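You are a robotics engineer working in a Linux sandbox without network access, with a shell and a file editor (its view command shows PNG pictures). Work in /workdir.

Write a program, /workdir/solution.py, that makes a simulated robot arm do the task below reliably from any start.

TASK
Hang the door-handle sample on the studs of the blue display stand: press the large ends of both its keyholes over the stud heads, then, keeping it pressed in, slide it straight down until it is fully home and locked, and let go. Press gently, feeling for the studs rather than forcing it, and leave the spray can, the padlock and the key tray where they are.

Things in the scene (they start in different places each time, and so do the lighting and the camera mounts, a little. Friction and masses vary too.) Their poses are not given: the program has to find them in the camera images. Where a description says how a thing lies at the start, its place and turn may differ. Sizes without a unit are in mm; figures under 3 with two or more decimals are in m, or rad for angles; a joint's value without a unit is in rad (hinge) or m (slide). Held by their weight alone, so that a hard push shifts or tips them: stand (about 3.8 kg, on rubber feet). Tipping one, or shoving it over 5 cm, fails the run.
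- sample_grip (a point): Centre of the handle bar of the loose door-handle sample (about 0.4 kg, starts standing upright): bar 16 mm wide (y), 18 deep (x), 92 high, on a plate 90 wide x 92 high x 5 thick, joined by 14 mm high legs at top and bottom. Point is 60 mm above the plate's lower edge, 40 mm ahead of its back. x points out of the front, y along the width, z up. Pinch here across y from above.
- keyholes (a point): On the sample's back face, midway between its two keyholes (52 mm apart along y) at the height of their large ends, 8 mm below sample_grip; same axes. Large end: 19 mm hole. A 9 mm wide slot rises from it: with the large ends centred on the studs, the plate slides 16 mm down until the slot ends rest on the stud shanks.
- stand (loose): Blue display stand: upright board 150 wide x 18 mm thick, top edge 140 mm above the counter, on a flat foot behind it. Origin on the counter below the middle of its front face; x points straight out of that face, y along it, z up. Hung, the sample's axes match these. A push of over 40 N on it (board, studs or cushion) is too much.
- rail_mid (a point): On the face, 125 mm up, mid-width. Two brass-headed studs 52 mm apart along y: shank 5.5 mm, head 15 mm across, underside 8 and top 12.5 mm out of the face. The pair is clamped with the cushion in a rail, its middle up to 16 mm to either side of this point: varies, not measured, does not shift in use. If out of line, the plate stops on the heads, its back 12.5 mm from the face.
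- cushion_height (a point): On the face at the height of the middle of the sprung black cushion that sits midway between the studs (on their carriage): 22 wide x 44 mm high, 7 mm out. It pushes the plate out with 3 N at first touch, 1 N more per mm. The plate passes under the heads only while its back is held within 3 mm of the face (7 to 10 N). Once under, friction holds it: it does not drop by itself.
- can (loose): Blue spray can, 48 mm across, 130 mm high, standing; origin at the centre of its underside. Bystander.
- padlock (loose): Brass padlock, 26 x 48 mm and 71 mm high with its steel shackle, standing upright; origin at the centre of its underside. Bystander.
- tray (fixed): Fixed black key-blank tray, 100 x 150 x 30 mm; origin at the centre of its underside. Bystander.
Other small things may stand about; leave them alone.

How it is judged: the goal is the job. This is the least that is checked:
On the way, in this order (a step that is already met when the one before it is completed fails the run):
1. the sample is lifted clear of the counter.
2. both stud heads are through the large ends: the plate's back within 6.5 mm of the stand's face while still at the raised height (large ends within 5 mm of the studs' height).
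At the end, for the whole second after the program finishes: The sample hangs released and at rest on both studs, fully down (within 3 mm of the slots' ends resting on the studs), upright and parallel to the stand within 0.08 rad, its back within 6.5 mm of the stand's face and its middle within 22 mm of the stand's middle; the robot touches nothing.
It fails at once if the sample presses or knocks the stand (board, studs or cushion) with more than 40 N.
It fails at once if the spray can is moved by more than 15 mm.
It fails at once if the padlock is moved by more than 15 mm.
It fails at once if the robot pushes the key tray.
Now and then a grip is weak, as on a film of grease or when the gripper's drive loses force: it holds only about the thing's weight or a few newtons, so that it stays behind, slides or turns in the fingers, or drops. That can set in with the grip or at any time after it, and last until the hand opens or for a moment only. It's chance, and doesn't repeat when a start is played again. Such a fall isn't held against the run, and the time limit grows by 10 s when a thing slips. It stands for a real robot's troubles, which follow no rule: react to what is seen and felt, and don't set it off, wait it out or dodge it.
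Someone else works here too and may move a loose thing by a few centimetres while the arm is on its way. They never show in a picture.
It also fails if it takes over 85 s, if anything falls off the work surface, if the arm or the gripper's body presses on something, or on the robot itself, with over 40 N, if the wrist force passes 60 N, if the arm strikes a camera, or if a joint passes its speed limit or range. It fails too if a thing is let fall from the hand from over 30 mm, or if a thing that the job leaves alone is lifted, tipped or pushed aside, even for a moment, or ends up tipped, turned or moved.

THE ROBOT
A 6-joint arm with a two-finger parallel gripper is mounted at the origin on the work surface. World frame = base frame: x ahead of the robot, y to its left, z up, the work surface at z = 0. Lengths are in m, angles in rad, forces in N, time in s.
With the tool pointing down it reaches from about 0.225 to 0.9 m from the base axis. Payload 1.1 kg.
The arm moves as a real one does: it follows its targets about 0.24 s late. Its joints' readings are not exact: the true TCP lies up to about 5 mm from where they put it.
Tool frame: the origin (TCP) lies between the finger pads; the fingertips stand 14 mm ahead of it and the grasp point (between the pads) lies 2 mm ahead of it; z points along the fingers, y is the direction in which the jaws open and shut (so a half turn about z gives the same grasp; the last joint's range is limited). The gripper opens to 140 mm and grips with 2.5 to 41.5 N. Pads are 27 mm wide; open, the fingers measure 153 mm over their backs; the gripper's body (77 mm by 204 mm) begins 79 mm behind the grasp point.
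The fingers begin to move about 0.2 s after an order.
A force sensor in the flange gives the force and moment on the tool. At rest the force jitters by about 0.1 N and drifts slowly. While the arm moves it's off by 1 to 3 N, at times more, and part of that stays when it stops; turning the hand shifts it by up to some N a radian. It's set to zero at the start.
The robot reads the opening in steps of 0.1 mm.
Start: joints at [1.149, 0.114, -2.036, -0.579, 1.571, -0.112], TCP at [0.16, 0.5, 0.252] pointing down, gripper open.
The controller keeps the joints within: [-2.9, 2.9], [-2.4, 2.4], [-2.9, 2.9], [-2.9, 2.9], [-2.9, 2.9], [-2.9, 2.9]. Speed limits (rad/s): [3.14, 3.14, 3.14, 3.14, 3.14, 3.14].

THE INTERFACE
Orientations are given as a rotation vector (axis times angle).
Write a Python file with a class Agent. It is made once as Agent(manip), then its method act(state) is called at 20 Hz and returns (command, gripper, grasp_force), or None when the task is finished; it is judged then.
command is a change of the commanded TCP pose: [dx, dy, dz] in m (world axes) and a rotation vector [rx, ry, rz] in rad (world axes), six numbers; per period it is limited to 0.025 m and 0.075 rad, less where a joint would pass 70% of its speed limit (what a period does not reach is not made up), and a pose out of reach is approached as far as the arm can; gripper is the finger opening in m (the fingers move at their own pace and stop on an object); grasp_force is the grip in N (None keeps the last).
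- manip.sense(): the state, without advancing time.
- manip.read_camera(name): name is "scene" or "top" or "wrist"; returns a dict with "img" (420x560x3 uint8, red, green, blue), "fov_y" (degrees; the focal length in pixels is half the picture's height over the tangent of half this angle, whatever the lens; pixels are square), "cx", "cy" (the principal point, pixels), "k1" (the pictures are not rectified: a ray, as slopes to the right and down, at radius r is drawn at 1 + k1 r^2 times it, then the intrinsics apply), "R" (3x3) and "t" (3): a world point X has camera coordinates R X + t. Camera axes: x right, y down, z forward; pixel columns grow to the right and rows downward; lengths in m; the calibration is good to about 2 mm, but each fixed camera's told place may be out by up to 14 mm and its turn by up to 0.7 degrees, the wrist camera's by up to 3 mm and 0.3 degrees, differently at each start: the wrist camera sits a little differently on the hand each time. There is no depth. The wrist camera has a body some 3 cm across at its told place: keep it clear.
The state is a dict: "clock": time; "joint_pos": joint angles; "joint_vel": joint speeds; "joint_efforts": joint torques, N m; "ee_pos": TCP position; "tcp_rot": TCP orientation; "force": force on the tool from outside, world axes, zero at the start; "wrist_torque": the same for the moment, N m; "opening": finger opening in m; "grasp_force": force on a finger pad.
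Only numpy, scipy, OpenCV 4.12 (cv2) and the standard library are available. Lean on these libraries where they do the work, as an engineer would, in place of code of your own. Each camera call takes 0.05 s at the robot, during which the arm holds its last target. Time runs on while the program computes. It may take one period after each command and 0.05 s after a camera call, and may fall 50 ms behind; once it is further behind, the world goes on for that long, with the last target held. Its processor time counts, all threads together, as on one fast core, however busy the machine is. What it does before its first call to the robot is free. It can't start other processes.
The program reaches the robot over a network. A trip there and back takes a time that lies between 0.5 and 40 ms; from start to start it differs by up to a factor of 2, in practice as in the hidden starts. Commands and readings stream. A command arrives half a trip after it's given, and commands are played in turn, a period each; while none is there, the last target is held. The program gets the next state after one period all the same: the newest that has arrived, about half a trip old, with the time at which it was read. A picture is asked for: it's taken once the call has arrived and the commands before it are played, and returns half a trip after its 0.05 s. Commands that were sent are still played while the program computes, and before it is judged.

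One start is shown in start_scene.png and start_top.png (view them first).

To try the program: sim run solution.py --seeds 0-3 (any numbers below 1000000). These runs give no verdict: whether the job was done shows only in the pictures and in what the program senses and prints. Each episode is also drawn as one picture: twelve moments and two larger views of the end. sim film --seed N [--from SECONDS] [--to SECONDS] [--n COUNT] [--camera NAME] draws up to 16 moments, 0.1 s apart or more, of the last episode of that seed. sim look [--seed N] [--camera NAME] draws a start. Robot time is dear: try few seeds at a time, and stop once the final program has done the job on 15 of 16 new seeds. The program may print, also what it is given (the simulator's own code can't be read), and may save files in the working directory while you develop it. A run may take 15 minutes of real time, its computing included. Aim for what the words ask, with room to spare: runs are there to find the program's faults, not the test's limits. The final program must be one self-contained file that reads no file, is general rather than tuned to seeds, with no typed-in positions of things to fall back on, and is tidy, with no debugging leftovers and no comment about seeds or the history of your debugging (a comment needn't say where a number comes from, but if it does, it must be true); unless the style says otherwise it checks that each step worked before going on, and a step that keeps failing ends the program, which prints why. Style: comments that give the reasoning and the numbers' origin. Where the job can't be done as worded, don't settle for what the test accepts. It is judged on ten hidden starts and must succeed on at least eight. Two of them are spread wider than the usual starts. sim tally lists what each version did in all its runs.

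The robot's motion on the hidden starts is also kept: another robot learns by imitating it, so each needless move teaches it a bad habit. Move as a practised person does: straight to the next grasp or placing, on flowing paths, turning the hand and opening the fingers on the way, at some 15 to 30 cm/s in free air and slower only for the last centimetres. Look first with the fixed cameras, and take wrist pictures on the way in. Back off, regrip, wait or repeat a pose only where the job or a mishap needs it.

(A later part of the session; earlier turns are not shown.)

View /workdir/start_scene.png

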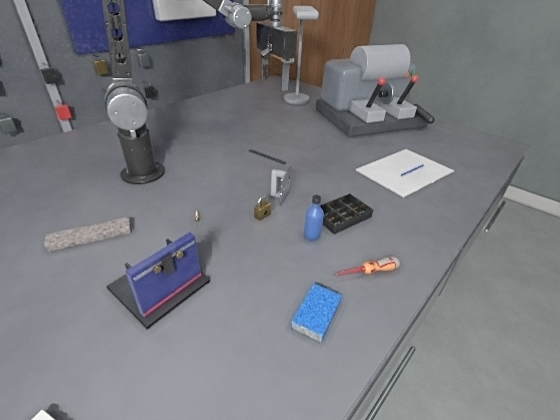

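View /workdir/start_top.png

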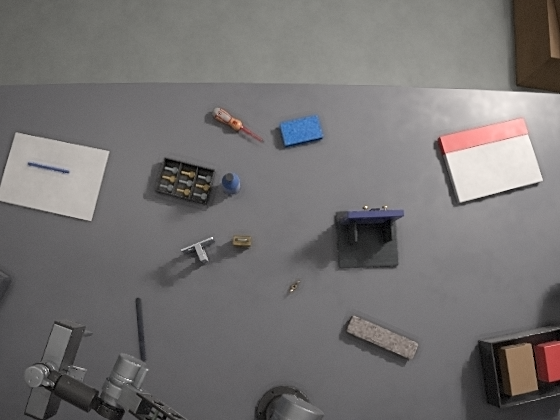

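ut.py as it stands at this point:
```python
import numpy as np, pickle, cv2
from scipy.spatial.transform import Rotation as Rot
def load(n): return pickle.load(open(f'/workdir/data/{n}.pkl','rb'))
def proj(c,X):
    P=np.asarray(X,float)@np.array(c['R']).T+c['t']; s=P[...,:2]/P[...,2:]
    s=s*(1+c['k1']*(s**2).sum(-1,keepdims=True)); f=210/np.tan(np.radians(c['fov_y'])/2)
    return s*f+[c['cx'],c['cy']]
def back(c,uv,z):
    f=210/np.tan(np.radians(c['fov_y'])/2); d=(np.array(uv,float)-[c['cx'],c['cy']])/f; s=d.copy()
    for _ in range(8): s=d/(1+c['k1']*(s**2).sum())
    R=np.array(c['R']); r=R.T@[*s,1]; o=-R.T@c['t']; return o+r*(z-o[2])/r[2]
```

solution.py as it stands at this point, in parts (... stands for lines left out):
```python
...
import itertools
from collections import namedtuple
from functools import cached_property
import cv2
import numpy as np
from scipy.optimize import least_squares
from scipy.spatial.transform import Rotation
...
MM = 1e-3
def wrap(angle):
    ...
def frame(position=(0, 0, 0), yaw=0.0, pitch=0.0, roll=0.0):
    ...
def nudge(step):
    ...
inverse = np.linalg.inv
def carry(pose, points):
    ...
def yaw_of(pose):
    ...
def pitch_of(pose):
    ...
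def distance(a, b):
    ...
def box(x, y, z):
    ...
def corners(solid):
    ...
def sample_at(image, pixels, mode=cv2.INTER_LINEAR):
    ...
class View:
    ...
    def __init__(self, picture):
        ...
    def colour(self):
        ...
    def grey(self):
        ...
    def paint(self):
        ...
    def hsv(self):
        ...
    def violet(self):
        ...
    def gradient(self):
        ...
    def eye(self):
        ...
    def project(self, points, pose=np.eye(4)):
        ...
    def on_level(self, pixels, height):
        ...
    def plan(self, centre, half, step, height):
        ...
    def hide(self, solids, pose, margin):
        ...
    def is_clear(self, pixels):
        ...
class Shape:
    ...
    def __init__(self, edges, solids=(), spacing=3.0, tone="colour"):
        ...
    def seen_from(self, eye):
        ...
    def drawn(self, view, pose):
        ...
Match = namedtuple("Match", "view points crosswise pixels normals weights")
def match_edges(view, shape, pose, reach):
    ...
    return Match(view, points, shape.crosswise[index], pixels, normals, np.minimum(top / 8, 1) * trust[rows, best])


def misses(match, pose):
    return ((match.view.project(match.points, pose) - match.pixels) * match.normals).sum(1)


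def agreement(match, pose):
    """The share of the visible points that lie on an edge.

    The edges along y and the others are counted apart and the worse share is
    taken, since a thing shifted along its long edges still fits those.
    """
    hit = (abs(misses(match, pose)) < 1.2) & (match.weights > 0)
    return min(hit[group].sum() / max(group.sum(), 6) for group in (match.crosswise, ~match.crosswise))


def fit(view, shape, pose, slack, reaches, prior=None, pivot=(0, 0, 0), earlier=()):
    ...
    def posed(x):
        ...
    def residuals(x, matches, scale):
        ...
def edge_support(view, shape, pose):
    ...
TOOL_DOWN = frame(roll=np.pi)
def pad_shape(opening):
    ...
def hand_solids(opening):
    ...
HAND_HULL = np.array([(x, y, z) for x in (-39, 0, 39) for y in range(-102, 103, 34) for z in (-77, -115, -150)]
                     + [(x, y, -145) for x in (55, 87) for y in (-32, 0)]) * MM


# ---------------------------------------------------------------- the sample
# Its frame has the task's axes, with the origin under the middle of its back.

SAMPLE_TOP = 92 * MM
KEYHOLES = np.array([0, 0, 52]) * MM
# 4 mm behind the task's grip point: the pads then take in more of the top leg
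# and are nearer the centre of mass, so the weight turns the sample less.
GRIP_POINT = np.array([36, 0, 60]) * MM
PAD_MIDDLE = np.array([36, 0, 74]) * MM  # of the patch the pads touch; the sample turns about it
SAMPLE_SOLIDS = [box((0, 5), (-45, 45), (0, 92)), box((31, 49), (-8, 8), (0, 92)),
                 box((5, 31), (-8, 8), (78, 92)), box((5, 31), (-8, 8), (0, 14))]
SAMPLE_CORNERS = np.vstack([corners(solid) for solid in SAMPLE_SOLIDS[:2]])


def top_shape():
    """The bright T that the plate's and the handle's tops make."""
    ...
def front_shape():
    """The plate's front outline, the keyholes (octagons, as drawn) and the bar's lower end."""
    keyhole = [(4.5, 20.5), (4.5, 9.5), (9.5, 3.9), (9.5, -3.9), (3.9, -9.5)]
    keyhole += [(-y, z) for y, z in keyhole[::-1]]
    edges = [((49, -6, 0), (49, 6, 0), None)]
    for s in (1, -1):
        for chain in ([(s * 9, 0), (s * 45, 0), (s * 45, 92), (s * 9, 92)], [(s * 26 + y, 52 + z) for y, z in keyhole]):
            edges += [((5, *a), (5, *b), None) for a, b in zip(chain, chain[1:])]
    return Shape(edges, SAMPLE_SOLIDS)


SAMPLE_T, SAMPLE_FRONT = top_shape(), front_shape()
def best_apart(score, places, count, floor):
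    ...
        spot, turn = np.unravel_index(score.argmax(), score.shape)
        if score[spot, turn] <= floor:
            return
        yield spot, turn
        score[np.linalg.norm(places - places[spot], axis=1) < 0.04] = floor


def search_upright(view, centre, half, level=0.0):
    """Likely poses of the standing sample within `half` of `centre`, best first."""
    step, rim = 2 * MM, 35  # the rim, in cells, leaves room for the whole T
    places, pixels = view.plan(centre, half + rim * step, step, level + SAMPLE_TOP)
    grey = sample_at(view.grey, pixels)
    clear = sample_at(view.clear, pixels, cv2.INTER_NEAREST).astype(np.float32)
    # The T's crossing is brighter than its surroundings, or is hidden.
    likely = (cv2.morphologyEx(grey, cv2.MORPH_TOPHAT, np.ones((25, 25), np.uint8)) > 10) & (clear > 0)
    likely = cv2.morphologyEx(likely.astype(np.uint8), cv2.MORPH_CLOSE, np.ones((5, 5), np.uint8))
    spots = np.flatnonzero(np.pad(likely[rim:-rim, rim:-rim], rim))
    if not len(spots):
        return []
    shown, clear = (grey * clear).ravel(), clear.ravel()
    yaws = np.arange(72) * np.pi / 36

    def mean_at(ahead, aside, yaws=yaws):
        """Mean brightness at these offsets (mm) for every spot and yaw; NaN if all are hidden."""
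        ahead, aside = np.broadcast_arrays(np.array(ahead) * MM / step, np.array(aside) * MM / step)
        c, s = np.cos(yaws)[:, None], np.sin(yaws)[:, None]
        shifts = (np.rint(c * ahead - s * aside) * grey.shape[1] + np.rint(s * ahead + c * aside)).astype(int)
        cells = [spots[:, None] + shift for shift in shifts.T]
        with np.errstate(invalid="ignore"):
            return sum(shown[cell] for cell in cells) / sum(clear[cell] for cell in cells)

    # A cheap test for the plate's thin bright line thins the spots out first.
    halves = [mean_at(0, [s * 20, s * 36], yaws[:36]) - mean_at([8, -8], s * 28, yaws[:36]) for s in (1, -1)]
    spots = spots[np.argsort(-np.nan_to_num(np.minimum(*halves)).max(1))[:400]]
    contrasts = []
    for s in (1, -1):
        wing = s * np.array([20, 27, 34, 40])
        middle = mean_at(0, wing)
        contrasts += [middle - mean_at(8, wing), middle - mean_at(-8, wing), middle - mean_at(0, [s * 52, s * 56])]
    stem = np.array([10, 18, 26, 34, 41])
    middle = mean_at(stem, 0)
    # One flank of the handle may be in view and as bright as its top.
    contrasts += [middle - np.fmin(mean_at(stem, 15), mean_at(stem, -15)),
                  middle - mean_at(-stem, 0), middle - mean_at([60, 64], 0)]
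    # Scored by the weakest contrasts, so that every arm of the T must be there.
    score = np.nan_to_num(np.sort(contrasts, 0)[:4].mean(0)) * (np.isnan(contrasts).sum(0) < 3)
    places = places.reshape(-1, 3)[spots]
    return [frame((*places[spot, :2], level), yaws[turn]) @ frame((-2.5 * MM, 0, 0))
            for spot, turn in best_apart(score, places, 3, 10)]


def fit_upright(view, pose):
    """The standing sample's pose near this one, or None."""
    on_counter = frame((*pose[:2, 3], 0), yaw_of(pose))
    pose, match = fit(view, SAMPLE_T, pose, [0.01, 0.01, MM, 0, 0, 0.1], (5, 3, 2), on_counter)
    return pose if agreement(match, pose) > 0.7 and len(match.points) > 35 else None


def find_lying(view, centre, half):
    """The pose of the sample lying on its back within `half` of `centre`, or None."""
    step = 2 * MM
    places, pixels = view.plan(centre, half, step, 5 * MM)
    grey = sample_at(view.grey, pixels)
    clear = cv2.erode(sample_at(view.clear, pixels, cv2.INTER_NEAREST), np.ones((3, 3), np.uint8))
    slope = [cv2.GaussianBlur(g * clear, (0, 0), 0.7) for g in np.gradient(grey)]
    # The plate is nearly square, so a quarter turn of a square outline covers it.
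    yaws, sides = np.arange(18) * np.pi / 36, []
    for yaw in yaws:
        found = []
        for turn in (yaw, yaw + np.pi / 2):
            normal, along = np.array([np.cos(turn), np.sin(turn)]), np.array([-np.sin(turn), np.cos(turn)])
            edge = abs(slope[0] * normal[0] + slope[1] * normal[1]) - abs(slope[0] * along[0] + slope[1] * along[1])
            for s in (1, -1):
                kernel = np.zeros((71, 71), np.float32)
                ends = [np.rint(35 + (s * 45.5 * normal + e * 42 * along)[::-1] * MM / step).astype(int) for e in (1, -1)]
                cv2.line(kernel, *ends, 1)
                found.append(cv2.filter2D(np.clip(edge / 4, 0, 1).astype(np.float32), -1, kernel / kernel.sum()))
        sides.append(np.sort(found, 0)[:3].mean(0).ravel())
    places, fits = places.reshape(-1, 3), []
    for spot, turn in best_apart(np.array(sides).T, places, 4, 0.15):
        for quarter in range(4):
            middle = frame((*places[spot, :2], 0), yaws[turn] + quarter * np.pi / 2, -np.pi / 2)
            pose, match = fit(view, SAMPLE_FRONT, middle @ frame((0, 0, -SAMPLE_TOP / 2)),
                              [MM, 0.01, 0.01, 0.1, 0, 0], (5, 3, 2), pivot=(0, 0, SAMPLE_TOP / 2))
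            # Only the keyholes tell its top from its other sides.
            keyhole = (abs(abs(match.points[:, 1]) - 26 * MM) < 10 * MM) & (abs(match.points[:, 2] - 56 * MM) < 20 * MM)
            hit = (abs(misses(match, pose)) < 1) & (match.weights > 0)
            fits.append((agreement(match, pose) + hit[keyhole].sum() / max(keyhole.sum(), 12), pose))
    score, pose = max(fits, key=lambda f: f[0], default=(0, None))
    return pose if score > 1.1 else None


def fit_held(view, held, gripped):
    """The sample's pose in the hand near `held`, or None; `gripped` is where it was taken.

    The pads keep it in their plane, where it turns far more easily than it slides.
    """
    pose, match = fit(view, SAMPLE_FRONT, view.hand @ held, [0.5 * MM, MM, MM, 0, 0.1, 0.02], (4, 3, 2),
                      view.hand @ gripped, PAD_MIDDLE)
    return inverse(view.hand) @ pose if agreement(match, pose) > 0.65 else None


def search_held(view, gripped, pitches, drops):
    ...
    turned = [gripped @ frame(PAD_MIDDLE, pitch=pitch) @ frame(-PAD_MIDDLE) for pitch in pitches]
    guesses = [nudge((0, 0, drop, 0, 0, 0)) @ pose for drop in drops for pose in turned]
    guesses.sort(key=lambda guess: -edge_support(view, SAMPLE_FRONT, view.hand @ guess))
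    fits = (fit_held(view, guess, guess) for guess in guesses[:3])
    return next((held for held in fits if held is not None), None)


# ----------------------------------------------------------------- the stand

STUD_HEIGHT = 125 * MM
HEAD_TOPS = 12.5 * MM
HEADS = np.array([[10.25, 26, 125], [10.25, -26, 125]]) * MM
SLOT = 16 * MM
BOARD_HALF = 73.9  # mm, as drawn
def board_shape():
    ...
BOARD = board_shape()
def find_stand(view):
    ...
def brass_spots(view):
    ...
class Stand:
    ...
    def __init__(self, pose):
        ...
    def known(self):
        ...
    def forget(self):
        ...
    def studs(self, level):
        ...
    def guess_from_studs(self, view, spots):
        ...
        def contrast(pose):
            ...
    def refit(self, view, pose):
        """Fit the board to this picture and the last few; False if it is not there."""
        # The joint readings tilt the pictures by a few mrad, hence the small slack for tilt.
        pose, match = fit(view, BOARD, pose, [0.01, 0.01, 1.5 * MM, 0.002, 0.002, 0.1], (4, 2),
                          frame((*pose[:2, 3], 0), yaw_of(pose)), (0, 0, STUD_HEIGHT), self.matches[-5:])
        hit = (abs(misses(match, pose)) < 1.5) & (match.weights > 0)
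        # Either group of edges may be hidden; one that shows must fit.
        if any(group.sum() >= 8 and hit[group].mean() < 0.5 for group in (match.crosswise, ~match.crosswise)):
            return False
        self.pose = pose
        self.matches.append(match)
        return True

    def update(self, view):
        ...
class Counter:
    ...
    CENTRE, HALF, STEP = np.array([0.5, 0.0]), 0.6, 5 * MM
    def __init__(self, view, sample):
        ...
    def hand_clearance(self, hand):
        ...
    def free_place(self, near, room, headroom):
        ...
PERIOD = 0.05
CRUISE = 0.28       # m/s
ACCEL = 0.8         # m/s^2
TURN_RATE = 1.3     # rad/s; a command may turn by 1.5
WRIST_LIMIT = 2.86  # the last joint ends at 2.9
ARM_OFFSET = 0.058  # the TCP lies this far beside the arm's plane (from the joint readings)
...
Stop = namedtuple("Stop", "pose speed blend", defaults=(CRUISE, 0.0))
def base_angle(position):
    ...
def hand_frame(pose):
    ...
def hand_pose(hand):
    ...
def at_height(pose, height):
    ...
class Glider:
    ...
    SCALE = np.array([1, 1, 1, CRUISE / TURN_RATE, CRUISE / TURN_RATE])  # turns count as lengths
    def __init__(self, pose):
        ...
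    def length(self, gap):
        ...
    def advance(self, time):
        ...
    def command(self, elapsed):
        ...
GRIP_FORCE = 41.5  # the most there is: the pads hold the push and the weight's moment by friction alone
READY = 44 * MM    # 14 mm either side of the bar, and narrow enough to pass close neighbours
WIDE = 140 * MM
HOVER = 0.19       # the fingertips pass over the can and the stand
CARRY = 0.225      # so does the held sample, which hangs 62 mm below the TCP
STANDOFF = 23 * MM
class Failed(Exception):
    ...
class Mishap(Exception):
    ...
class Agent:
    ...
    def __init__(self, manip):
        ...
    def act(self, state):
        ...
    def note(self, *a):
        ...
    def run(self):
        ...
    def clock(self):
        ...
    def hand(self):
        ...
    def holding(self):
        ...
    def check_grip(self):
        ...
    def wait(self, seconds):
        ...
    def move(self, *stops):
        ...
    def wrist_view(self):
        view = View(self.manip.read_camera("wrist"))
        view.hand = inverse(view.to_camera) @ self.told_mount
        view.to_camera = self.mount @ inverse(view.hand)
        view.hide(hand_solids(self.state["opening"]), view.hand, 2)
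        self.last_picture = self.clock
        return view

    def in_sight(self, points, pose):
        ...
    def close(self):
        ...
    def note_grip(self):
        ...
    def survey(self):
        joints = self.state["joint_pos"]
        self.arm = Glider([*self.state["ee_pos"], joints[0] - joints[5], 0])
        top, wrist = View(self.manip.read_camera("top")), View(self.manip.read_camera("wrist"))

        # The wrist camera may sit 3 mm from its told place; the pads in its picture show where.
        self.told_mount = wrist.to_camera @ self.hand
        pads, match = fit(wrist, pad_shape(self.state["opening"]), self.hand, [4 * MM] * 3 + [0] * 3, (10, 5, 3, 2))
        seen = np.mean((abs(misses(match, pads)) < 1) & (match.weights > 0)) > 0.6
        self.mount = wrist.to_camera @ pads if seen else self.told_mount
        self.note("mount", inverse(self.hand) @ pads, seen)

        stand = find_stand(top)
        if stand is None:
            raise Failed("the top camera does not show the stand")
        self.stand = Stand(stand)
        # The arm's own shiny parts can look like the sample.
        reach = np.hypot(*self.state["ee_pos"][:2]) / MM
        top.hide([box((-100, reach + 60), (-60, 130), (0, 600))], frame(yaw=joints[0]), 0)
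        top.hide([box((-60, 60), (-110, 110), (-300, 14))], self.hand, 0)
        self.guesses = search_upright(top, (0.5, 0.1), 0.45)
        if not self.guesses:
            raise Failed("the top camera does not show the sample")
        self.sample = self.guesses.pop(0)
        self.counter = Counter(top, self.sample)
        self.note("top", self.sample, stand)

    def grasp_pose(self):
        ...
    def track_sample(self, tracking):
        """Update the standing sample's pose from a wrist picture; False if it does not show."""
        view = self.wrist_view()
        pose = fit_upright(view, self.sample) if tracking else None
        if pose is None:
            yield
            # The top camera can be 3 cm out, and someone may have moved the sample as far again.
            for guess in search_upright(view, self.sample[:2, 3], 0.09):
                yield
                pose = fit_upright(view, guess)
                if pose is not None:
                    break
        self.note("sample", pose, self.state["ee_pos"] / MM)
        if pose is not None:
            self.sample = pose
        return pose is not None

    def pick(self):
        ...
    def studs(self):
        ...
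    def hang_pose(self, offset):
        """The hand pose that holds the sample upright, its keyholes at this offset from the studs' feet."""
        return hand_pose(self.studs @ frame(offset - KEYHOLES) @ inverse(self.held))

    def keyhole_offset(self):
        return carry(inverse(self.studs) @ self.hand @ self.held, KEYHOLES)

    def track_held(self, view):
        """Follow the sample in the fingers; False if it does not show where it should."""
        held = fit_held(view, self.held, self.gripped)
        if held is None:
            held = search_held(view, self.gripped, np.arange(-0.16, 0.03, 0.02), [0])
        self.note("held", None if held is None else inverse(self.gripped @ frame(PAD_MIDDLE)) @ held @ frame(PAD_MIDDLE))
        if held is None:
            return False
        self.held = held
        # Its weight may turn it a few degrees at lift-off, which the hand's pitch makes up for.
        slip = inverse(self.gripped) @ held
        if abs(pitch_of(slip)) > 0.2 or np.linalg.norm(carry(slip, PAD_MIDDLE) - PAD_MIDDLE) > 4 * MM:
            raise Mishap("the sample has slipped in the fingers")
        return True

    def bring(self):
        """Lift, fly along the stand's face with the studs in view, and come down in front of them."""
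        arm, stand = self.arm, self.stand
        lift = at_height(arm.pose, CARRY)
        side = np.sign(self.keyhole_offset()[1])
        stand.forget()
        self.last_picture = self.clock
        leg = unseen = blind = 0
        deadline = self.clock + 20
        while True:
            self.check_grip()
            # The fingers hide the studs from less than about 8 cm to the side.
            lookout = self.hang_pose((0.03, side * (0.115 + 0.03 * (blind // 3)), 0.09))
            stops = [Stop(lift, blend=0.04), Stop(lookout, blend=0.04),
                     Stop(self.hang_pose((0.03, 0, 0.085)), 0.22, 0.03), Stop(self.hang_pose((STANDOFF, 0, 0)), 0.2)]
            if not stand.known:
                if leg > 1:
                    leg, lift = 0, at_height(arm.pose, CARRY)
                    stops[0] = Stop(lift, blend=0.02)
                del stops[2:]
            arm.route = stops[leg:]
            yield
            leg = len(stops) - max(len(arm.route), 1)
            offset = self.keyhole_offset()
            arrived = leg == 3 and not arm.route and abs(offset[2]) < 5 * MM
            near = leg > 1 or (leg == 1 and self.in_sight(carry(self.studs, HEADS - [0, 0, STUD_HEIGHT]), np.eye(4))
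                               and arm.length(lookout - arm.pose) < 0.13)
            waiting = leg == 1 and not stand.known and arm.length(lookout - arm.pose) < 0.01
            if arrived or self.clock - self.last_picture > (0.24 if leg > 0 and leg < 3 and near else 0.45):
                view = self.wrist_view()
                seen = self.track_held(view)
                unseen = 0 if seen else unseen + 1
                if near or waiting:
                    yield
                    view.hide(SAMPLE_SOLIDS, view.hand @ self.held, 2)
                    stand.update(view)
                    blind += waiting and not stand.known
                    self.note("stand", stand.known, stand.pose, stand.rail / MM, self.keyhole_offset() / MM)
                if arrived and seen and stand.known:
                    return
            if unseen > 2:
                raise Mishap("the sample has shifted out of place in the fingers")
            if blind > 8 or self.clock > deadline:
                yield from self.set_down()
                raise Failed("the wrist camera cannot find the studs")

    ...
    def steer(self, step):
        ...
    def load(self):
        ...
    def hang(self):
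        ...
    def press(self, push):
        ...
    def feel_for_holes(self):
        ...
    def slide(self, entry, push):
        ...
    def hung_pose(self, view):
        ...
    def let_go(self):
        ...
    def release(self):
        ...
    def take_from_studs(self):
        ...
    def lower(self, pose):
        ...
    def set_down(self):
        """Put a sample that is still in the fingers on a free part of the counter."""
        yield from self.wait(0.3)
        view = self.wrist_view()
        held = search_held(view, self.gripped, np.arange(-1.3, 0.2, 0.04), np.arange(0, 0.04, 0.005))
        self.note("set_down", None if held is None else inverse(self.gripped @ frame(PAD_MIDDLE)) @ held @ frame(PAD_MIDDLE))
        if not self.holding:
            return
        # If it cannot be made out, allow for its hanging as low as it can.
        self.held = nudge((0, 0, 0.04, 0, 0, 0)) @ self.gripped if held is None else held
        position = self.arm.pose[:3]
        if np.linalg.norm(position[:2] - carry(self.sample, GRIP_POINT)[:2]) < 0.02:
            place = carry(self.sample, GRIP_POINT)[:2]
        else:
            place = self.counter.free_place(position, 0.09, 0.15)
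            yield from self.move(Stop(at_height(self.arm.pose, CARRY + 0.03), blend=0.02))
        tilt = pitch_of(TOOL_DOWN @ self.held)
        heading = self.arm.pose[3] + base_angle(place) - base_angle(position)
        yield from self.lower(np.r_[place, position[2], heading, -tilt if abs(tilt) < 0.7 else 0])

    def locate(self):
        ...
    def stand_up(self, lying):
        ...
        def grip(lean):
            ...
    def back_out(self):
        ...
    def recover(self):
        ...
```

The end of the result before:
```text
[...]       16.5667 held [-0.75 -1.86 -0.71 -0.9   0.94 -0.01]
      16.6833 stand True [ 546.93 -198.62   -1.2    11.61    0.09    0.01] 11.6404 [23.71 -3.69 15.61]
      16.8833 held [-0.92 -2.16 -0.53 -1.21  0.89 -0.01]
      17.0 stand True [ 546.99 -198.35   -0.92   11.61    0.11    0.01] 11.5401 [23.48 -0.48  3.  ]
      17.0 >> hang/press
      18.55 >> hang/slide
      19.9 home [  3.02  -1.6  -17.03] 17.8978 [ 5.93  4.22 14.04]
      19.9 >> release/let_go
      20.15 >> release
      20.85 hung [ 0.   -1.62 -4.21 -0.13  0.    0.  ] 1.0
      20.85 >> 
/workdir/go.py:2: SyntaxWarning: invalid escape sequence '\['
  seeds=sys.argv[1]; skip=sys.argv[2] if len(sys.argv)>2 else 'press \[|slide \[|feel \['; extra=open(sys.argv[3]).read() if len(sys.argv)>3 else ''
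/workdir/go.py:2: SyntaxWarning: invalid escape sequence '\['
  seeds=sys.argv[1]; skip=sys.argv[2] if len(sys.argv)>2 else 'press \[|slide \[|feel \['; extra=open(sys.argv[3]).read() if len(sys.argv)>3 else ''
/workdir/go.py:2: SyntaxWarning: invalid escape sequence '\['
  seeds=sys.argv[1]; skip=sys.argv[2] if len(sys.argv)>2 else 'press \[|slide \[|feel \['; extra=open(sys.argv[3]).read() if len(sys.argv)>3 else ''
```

```bash
cd /workdir; sed -i "s/else 'press/else r'press/" go.py; cat > tl.py <<'E'
from ut import load
from solution import *
np.set_printoptions(precision=2,suppress=True,linewidth=200)
def pp(T): return None if T is None else np.r_[T[:3,3]*1e3,np.degrees(Rotation.from_matrix(T[:3,:3]).as_euler('ZYX'))]
def views(run,pred):
    d=load(run); P=d['pics']; w=P[1]; hand0=nudge(np.r_[w['st']['ee_pos'],w['st']['tcp_rot']]); told=View(w).to_camera@hand0
    out=[]
    for p in P[2:]:
        if p['name']=='wrist' and pred(p):
            v=View(p); v.hand=inverse(v.to_camera)@told; v.to_camera=p['mount']@inverse(v.hand)
            v.hide(hand_solids(p['st']['opening']),v.hand,2); v.p=p; v.t=p['st']['clock']; out.append(v)
    return out
def draw(v,sh,pose,k=4,ctr=None,w=130,h=125):
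    c=v.project(sh.points,pose) if pose is not None else np.zeros((0,2)); x0,y0=(np.clip(c.mean(0) if ctr is None else ctr,[w/2,h/2],[560-w/2,420-h/2])-[w/2,h/2]).astype(int)
    im=v.image[...,::-1].copy(); im[v.clear==0,2]//=2
    im=cv2.resize(im[y0:y0+h,x0:x0+w],None,fx=k,fy=k,interpolation=cv2.INTER_CUBIC)
    if pose is not None:
        m=match_edges(v,sh,pose,2)
        for q in v.project(m.points,pose): cv2.circle(im,tuple((((q-[x0,y0]+.5)*k-.5)).round().astype(int)),1,(0,0,255),-1)
        for q in m.pixels[m.weights>0]: cv2.circle(im,tuple((((q-[x0,y0]+.5)*k-.5)).round().astype(int)),1,(0,255,0),-1)
    cv2.putText(im,f'{v.t:.2f}',(3,15),0,.5,(0,255,255))
    return im
def sheet(I,n,f='m1.png'):
    I=list(I)+[I[0]*0]*(-len(I)%n); cv2.imwrite(f,np.vstack([np.hstack(I[k:k+n]) for k in range(0,len(I),n)]))
E
python3 -c "
from tl import *
I=[]
for r in ('run2_1','run6_1','run8_1'):
  V=views(r,lambda p:p['phase']=='bring')
  for v in (V[0],V[2],V[-1]): I.append(draw(v,SAMPLE_FRONT,v.hand@v.p['held'],4.5,(280,280)))
sheet(I,3)"
```

View /workdir/m1.png

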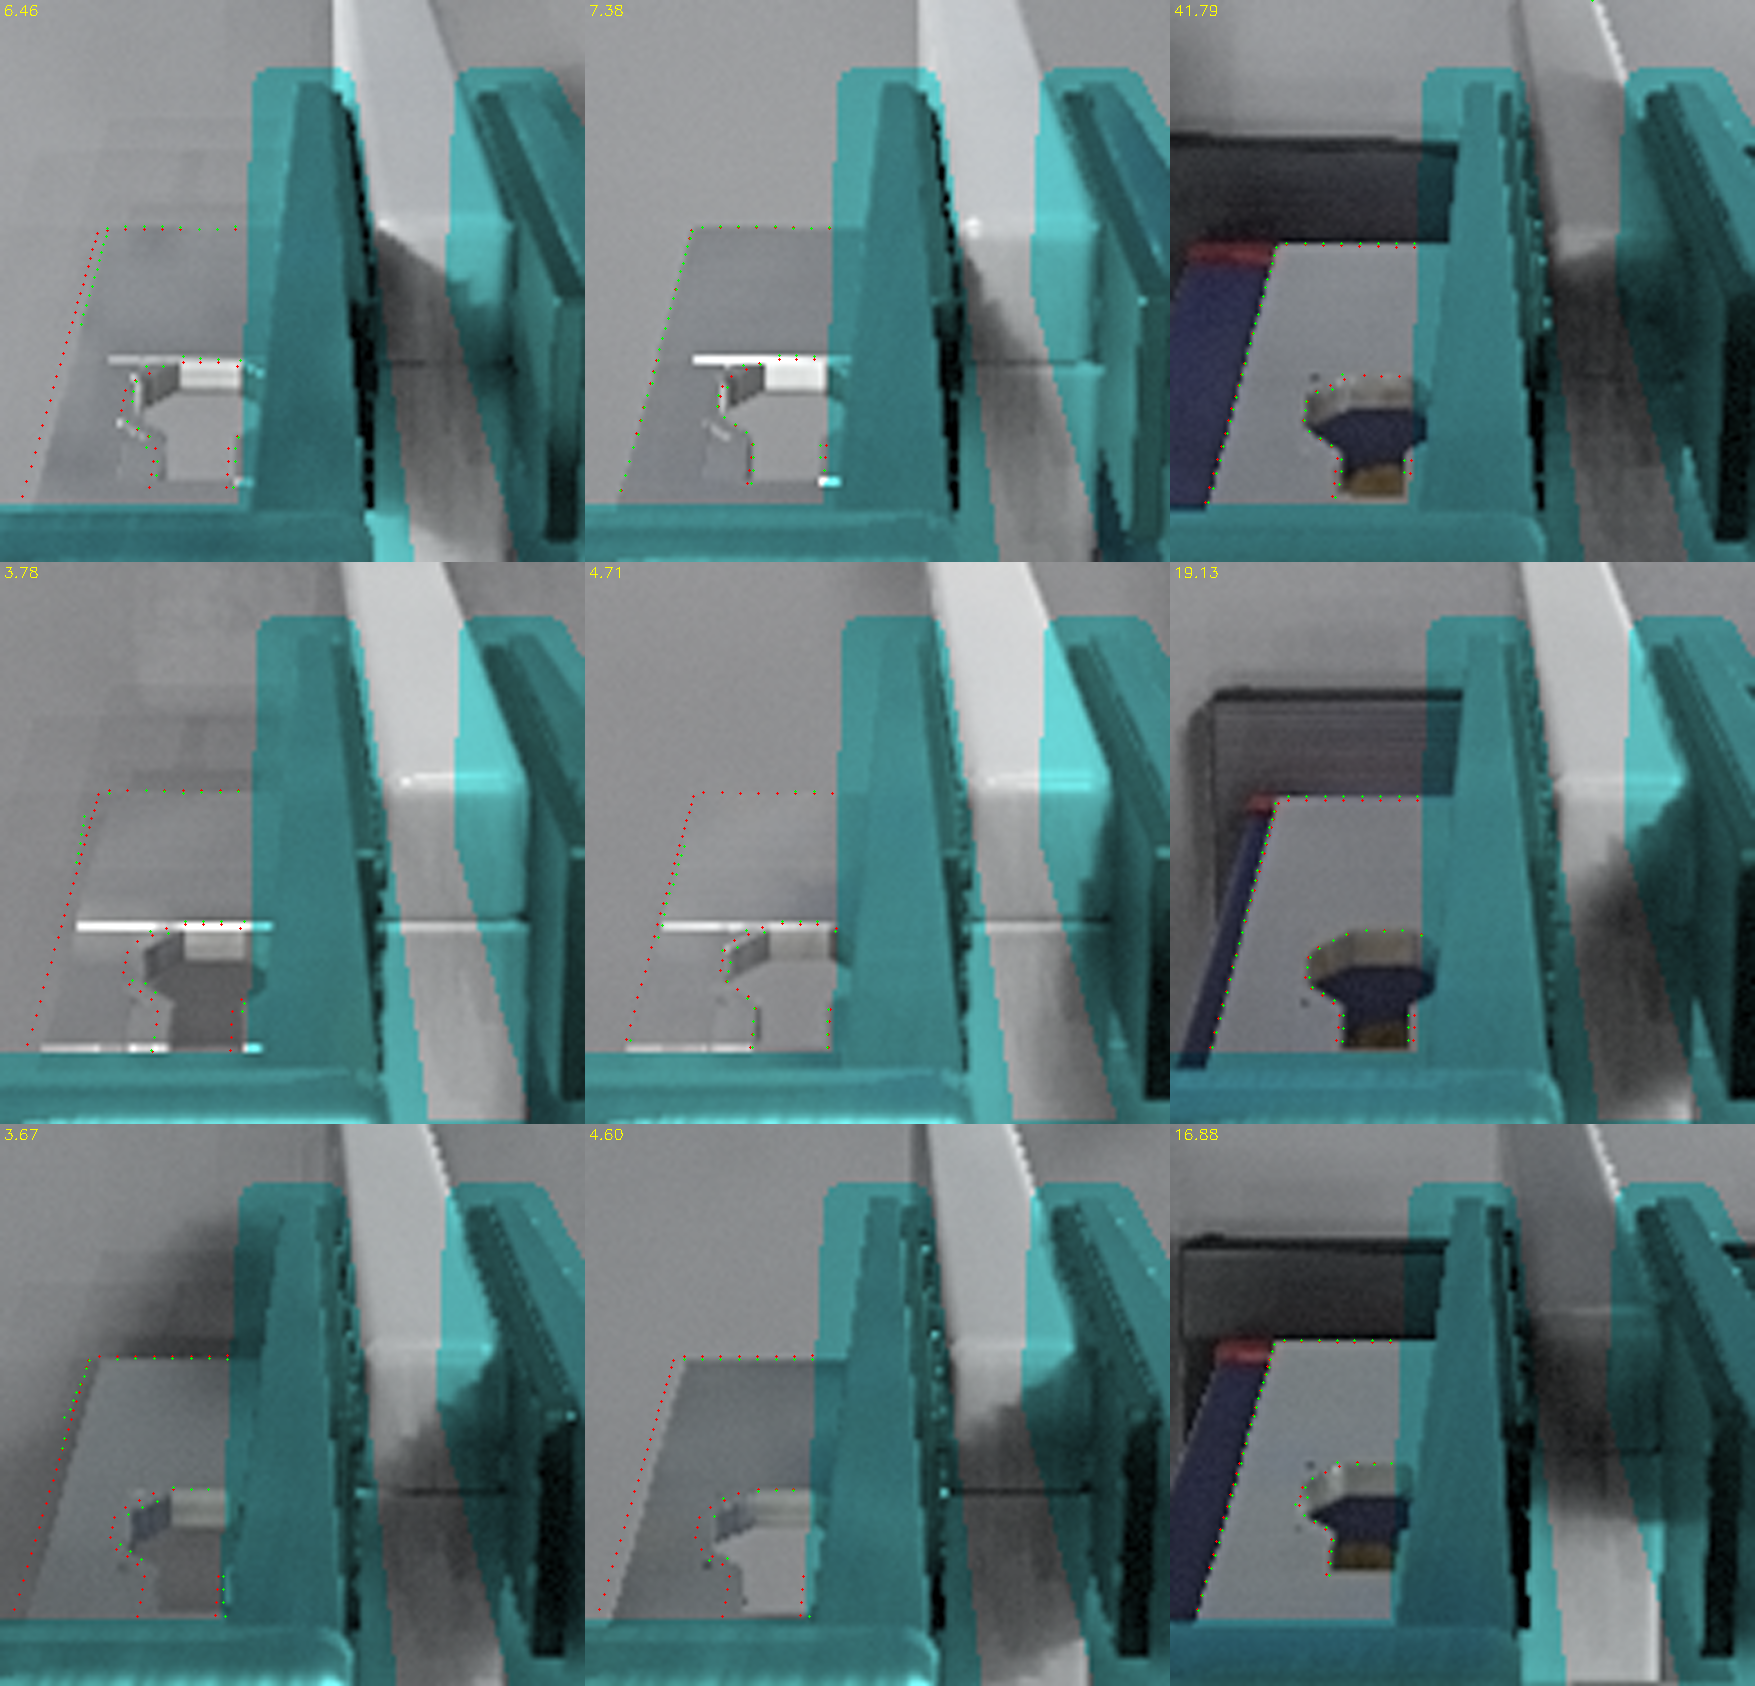

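```bash
cd /workdir; cat > c1.py <<'E'
from tl import *
import solution as S
def overall(m,p): return np.mean((abs(misses(m,p))<1.2)&(m.weights>0))
for r in [f'run{s}_0' for s in range(8)]+['run2_1','run6_1','run8_1']:
    d=load(r)
    if r.endswith('0'):
        for p in d['pics'][2:]: p['mount']=p['mount']@frame((0,0,.0025))
        import ut,tl; tl.load=lambda n:d
    else: import tl,ut; tl.load=ut.load
    V=views(r,lambda p:p['phase'] in('pick',) and p['st']['clock']<6 and p['st']['opening']>.03 and p['held'] is None)
    T=[p for p in d['pics'] if p['phase']=='bring'][0]['sample']; zs=[]
    for v in V[-4:]:
        g=frame((*T[:2,3],-.002),yaw_of(T)); Q,m=fit(v,SAMPLE_T,g,[.01,.01,.01,0,0,.1],(5,3,2,2))
        if agreement(m,Q)>.7: zs.append(Q[2,3]*1e3); last=v
    g=frame((*T[:2,3],-.0023),yaw_of(T)); Q,m=fit(last,SAMPLE_T,g,[.01,.01,.001,0,0,.1],(5,3,2))
    tc=float([n for n in d['notes'] if 'closed' in n][0].split()[0]); l=min(d['log'],key=lambda l:abs(l['clock']-tc)); H=nudge(np.r_[l['ee_pos'],l['tcp_rot']])
    bar=carry(inverse(H)@Q,GRIP_POINT); G=frame((bar[0],0,bar[2]))@TOOL_DOWN@frame(-GRIP_POINT)
    print(r,np.array(zs),Q[2,3]*1e3)
    V=views(r,lambda p:p['phase']=='bring' and p['st']['clock']<12); o=[]
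    for v in V:
        P,m=fit(v,SAMPLE_FRONT,v.hand@G,[.5*MM,MM,MM,0,.1,.02],(4,3,2),None,PAD_MIDDLE)
        o.append(np.r_[pp(inverse(v.hand@G@frame(PAD_MIDDLE))@P@frame(PAD_MIDDLE))[:5],agreement(m,P),overall(m,P)])
    o=np.array(o); print('   med',np.median(o,0),'last',o[-1]); print('   agr',o[:,5]); print('   all',o[:,6])
E
python3 c1.py
```

```text
run0_0 [-4.39 -4.81 -3.49 -3.54] -2.3489095741692188
   med [-0.01 -0.38 -0.12  0.17 -0.48  0.67  0.82] last [-0.04 -0.33 -0.01  0.17 -0.48  0.73  0.88]
   agr [0.2  0.47 0.67 0.6  0.67 0.6  0.6  0.73 0.73 0.73 0.73]
   all [0.62 0.7  0.8  0.62 0.82 0.82 0.88 0.88 0.86 0.86 0.88]
run1_0 [-3.46 -1.54  6.08  7.65] -2.209643355386743
   med [ 0.02 -0.21  0.15  0.49 -0.39  0.73  0.93] last [ 0.13 -0.12  0.42  0.57 -0.39  0.73  0.91]
   agr [0.73 0.73 0.73 0.73 0.73 0.73 0.73 0.73 0.73 0.73 0.67 0.73 0.73 0.73 0.73 0.73]
   all [0.91 0.93 0.94 0.93 0.94 0.94 0.93 0.88 0.86 0.86 0.88 0.94 0.94 0.93 0.93 0.91]
run2_0 [-4.52 -5.87 -5.48 -7.95] -2.8529125084494438
   med [-0.52 -1.38 -0.41 -0.77 -0.01  0.67  0.88] last [-0.56 -1.44 -0.29 -0.88 -0.18  0.73  0.95]
   agr [0.53 0.67 0.6  0.6  0.67 0.67 0.67 0.73 0.73 0.73 0.73 0.73]
   all [0.85 0.88 0.81 0.82 0.85 0.85 0.89 0.89 0.93 0.95 0.95 0.95]
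run3_0 [-2.6  -3.03 -1.61 -2.9 ] -2.332802654579889
   med [-0.1  -0.75 -0.07  0.26  0.08  0.73  0.87] last [-0.13 -0.79  0.11  0.21  0.03  0.73  0.91]
   agr [0.4  0.33 0.53 0.67 0.73 0.73 0.73 0.73 0.73 0.73 0.73]
   all [0.8  0.76 0.78 0.82 0.89 0.87 0.89 0.84 0.89 0.91 0.91]
run4_0 [-2.57 -2.63 -1.63 -1.58] -2.2685930510516177
   med [-0.07 -0.24  0.11  0.51 -2.37  0.27  0.7 ] last [-0.07 -0.53  0.04  0.31 -2.85  0.4   0.72]
   agr [0.4  0.27 0.27 0.27 0.2  0.27 0.4 ]
   all [0.77 0.6  0.7  0.75 0.67 0.67 0.72]
run5_0 [-2.02  4.13  5.26  1.59] -2.1650633127112036
   med [ 0.01 -0.31 -0.2  -0.11 -0.29  0.73  0.91] last [-0.04 -0.28 -0.12 -0.16 -0.32  0.73  0.89]
   agr [0.73 0.73 0.73 0.73 0.73 0.73 0.93 0.73 0.73 0.73 0.73 0.73]
   all [0.89 0.91 0.91 0.91 0.91 0.89 0.95 0.91 0.89 0.91 0.89 0.89]
run6_0 [-4.94 -4.72 -2.68 -0.81] -2.2197130039351554
   med [-0.08 -1.31 -0.03  0.48 -0.03  0.72  0.89] last [-0.1  -1.32  0.03  0.45 -0.09  0.73  0.91]
   agr [0.5  0.6  0.6  0.71 0.71 0.73 0.73 0.73 0.93 0.73]
   all [0.85 0.87 0.83 0.85 0.91 0.87 0.91 0.91 0.98 0.91]
run7_0 [-1.84 -2.34 -2.64 -3.88] -2.635657443459863
   med [-0.02 -0.94 -0.67 -0.01 -2.06  0.73  0.9 ] last [-0.06 -1.   -0.5  -0.14 -2.12  0.73  0.9 ]
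   agr [0.73 0.73 0.73 0.73 0.73 0.73 0.73 0.73 0.73 0.73 0.73]
   all [0.84 0.93 0.86 0.88 0.9  0.92 0.92 0.88 0.85 0.9  0.9 ]
run2_1 [-7.09 -4.92 -5.41 -7.41] -2.7016678435972317
   med [-0.63 -1.57 -0.63 -0.91 -0.11  0.73  0.88] last [-0.68 -1.51 -0.45 -0.83 -0.3   0.73  0.85]
   agr [0.73 0.75 0.73 0.73 0.6  0.73]
   all [0.87 0.89 0.9  0.77 0.89 0.85]
run6_1 [-4.82 -4.19 -5.1   0.25] -2.1840115506182745
   med [-0.11 -1.27 -0.29  0.32  0.28  0.6   0.89] last [-0.17 -1.29 -0.14  0.27  0.07  0.6   0.91]
   agr [0.92 0.47 0.4  0.73 0.73 0.53 0.53 0.6  0.6 ]
   all [0.92 0.64 0.64 0.86 0.95 0.89 0.85 0.9  0.91]
run8_1 [-4.32 -4.57 -4.36] -2.7367999985945195
   med [-0.42 -1.53 -0.39 -0.41  0.39  0.71  0.75] last [-0.42 -1.57 -0.39 -0.41  0.41  0.62  0.69]
   agr [0.72 0.71 0.62]
   all [0.77 0.75 0.69]
```

```bash
cd /workdir; cat >> c1.py <<'E'
    e=[]
    for v in V[-6:]:
        P,m=fit(v,SAMPLE_FRONT,v.hand@G,[.5*MM,MM,MM,0,.1,.02],(4,3,2),None,PAD_MIDDLE); m=match_edges(v,SAMPLE_FRONT,P,5)
        k=m.points[:,0]>.04; e.append(np.median((misses(m,P)*np.sign(m.normals[:,1]))[k]))
    print('   BAR',np.array(e))
E
python3 c1.py | grep BAR
```

```text
   BAR [-2.69 -2.67 -2.64 -2.78 -3.04 -2.82]
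   BAR [-1.43  5.5   4.92 -1.68 -1.65 -1.45]
   BAR [-1.88 -1.86 -1.92 -1.9  -1.96 -1.89]
   BAR [-2.01 -2.03 -2.04 -1.99 -2.22 -2.01]
   BAR [ 0.5   0.68  0.51  0.73  0.47 -0.35]
   BAR [-2.51 -0.35 -2.33 -2.28 -2.19 -2.21]
   BAR [-2.22 -2.12 -2.17 -2.21 -2.97 -2.28]
   BAR [-1.95 -1.93 -2.28 -2.12 -1.92 -1.98]
   BAR [-1.42 -1.97 -1.56 -1.64 -1.38 -1.8 ]
   BAR [-1.3  -1.66 -1.47 -1.56 -1.63 -1.72]
   BAR [-0.67 -1.63 -0.62]
```

```bash
cd /workdir; python3 - <<'E'
s=open('solution.py').read()
def R(a,b,n=1):
    global s
    assert s.count(a)>=1,a
    s=s.replace(a,b)
R('''SAMPLE_TOP = 92 * MM
''','''LEVEL = -2.3 * MM  # the counter, as wrist pictures and joint readings put it on average
SAMPLE_TOP = 92 * MM
''')
R('box((31, 49), (-8, 8), (0, 92))','box((31, 47.5), (-8, 8), (0, 92))')
R('((49, -6, 0), (49, 6, 0), None)','((47.5, -6, 0), (47.5, 6, 0), None)')
R('def search_upright(view, centre, half, level=0.0)','def search_upright(view, centre, half)')
R('level + SAMPLE_TOP)','LEVEL + SAMPLE_TOP)'); R('frame((*places[spot, :2], level), yaws','frame((*places[spot, :2], LEVEL), yaws')
R('on_counter = frame((*pose[:2, 3], 0), yaw_of(pose))','on_counter = frame((*pose[:2, 3], LEVEL), yaw_of(pose))')
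R('frame((*places[spot, :2], 0), yaws[turn] + quarter','frame((*places[spot, :2], LEVEL), yaws[turn] + quarter')
a=s.index('def agreement'); b=s.index('def fit(')
s=s[:a]+'''def hits(match, pose):
    """Which of the visible points lie on an edge."""
    return (abs(misses(match, pose)) < 1.2) & (match.weights > 0)


def agreement(match, pose):
    """The share of hits among the edges along y, or among the others if that is less.

    A thing shifted along its long edges still fits those, so they are counted apart.
    """
    hit = hits(match, pose)
    return min(hit[group].sum() / max(group.sum(), 6) for group in (match.crosswise, ~match.crosswise))


'''+s[b:]
R('''            hit = (abs(misses(match, pose)) < 1) & (match.weights > 0)
            fits.append((agreement(match, pose) + hit[keyhole]''','''            fits.append((agreement(match, pose) + hits(match, pose)[keyhole]''')
R('hit = (abs(misses(match, pose)) < 1.5) & (match.weights > 0)','hit = hits(match, pose)')
R('np.mean((abs(misses(match, pads)) < 1) & (match.weights > 0)) > 0.6','hits(match, pads).mean() > 0.6')
a=s.index('def fit_held'); b=s.index('# ----------------------------------------------------------------- the stand')
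s=s[:a]+'''Held = namedtuple("Held", "share pose")  # a pose in the hand's frame, and the share of hits there


def fit_held(view, guess, prior):
    """The pads keep the sample in their plane, where it turns far more easily than it slides."""
    pose, match = fit(view, SAMPLE_FRONT, view.hand @ guess, [0.5 * MM, MM, MM, 0, 0.1, 0.02], (4, 3, 2),
                      view.hand @ prior, PAD_MIDDLE)
    return Held(hits(match, pose).sum() / max(len(match.points), 30), inverse(view.hand) @ pose)


def search_held(view, gripped, pitches, drops, tries):
    """Look for a sample that has turned by one of `pitches` and slid down by one of `drops`."""
    turned = [gripped @ frame(PAD_MIDDLE, pitch=pitch) @ frame(-PAD_MIDDLE) for pitch in pitches]
    guesses = [nudge((0, 0, drop, 0, 0, 0)) @ pose for drop in drops for pose in turned]
    guesses.sort(key=lambda guess: -edge_support(view, SAMPLE_FRONT, view.hand @ guess))
    return max((fit_held(view, guess, guess) for guess in guesses[:tries]), key=lambda held: held.share)


'''+s[b:]
a=s.index('    def track_held'); b=s.index('        # Its weight may turn')
s=s[:a]+'''    def track_held(self, view):
        """Follow the sample in the fingers; False if it does not show where it should."""
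        held = fit_held(view, self.held, self.gripped)
        if held.share < 0.8:
            again = search_held(view, self.gripped, np.arange(-0.16, 0.03, 0.02), [0], 1)
            held = again if again.share > held.share else held
        self.note("held", held.share, inverse(self.gripped @ frame(PAD_MIDDLE)) @ held.pose @ frame(PAD_MIDDLE))
        if held.share < 0.7:
            return False
        self.held = held = held.pose
'''+s[s.index('        # Its weight may turn'):]
R('''        held = search_held(view, self.gripped, np.arange(-1.3, 0.2, 0.04), np.arange(0, 0.04, 0.005))
        self.note("set_down", None if held is None else inverse(self.gripped @ frame(PAD_MIDDLE)) @ held @ frame(PAD_MIDDLE))''','''        held = search_held(view, self.gripped, np.arange(-1.3, 0.2, 0.04), np.arange(0, 0.04, 0.005), 4)
        self.note("set_down", held.share, inverse(self.gripped @ frame(PAD_MIDDLE)) @ held.pose @ frame(PAD_MIDDLE))''')
R('self.held = nudge((0, 0, 0.04, 0, 0, 0)) @ self.gripped if held is None else held','self.held = held.pose if held.share > 0.65 else nudge((0, 0, 0.04, 0, 0, 0)) @ self.gripped')
R('''        self.note("sample", pose,''','''        self.last_picture = self.clock
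        self.note("sample", pose,''')
open('solution.py','w').write(s)
E
cat > c2.py <<'E'
from tl import *
import time
I=[]
for r,a,b in (('run2_1',3.2,4.6),('run2_0',3.3,4.8)):
  for v in views(r,lambda p:a<p['st']['clock']<b):
    if r=='run2_0': v.to_camera=v.to_camera@v.hand@frame((0,0,.0025))@inverse(v.hand)
    t=time.time(); G=search_upright(v,(.623,.215),.09); print(v.t,time.time()-t,[(pp(g)[[0,1,3]],fit_upright(v,g) is not None) for g in G])
    T=frame((.6405,.2071,LEVEL),np.radians(-150.5)); P,m=fit(v,SAMPLE_T,T,[.01,.01,MM,0,0,.1],(5,3,2)); print('    ',agreement(m,P),len(m.points))
    I.append(draw(v,SAMPLE_T,P,3,None,170,140))
sheet(I,4)
E
python3 c2.py
```

View /workdir/m1.png

```text
3.2833 0.06173086166381836 [(array([630.83, 289.75,  30.  ]), False), (array([615.41, 254.35, 165.  ]), False), (array([608.54, 205.43, -10.  ]), False)]
     0.9615384615384616 61
3.7417 0.04401659965515137 [(array([ 643.17,  202.25, -150.  ]), False), (array([ 647.17,  250.25, -150.  ]), False), (array([596.83, 196.25, -30.  ]), False)]
     0.7647058823529411 53
4.0 0.04259896278381348 [(array([ 641.17,  204.25, -150.  ]), True), (array([620.83, 246.25, -30.  ]), False), (array([596.83, 196.25, -30.  ]), False)]
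     0.7647058823529411 54
4.2667 0.0433497428894043 [(array([ 641.17,  204.25, -150.  ]), True), (array([ 655.17,  254.25, -150.  ]), False), (array([596.83, 200.25, -30.  ]), False)]
     0.7647058823529411 54
4.5333 0.04056191444396973 [(array([ 641.17,  204.25, -150.  ]), True), (array([ 654.92,  264.61, -140.  ]), False)]
     1.0 54
3.4417 0.03817605972290039 [(array([622.54, 242.57,  10.  ]), False), (array([633.35, 302.14, 160.  ]), False), (array([ 658.06,  269.27, -115.  ]), False)]
     1.0 55
3.85 0.04127311706542969 [(array([635.39, 254.92, -50.  ]), False), (array([616.73, 212.06, -25.  ]), False)]
     0.8461538461538461 61
4.2667 0.04189801216125488 [(array([ 639.17,  206.25, -150.  ]), True), (array([620.73, 250.06, -25.  ]), False), (array([594.83, 196.25, -30.  ]), False)]
     0.7647058823529411 55
4.6833 0.042304039001464844 [(array([ 641.17,  204.25, -150.  ]), True), (array([635.08, 248.61, -40.  ]), False)]
     1.0 54
```

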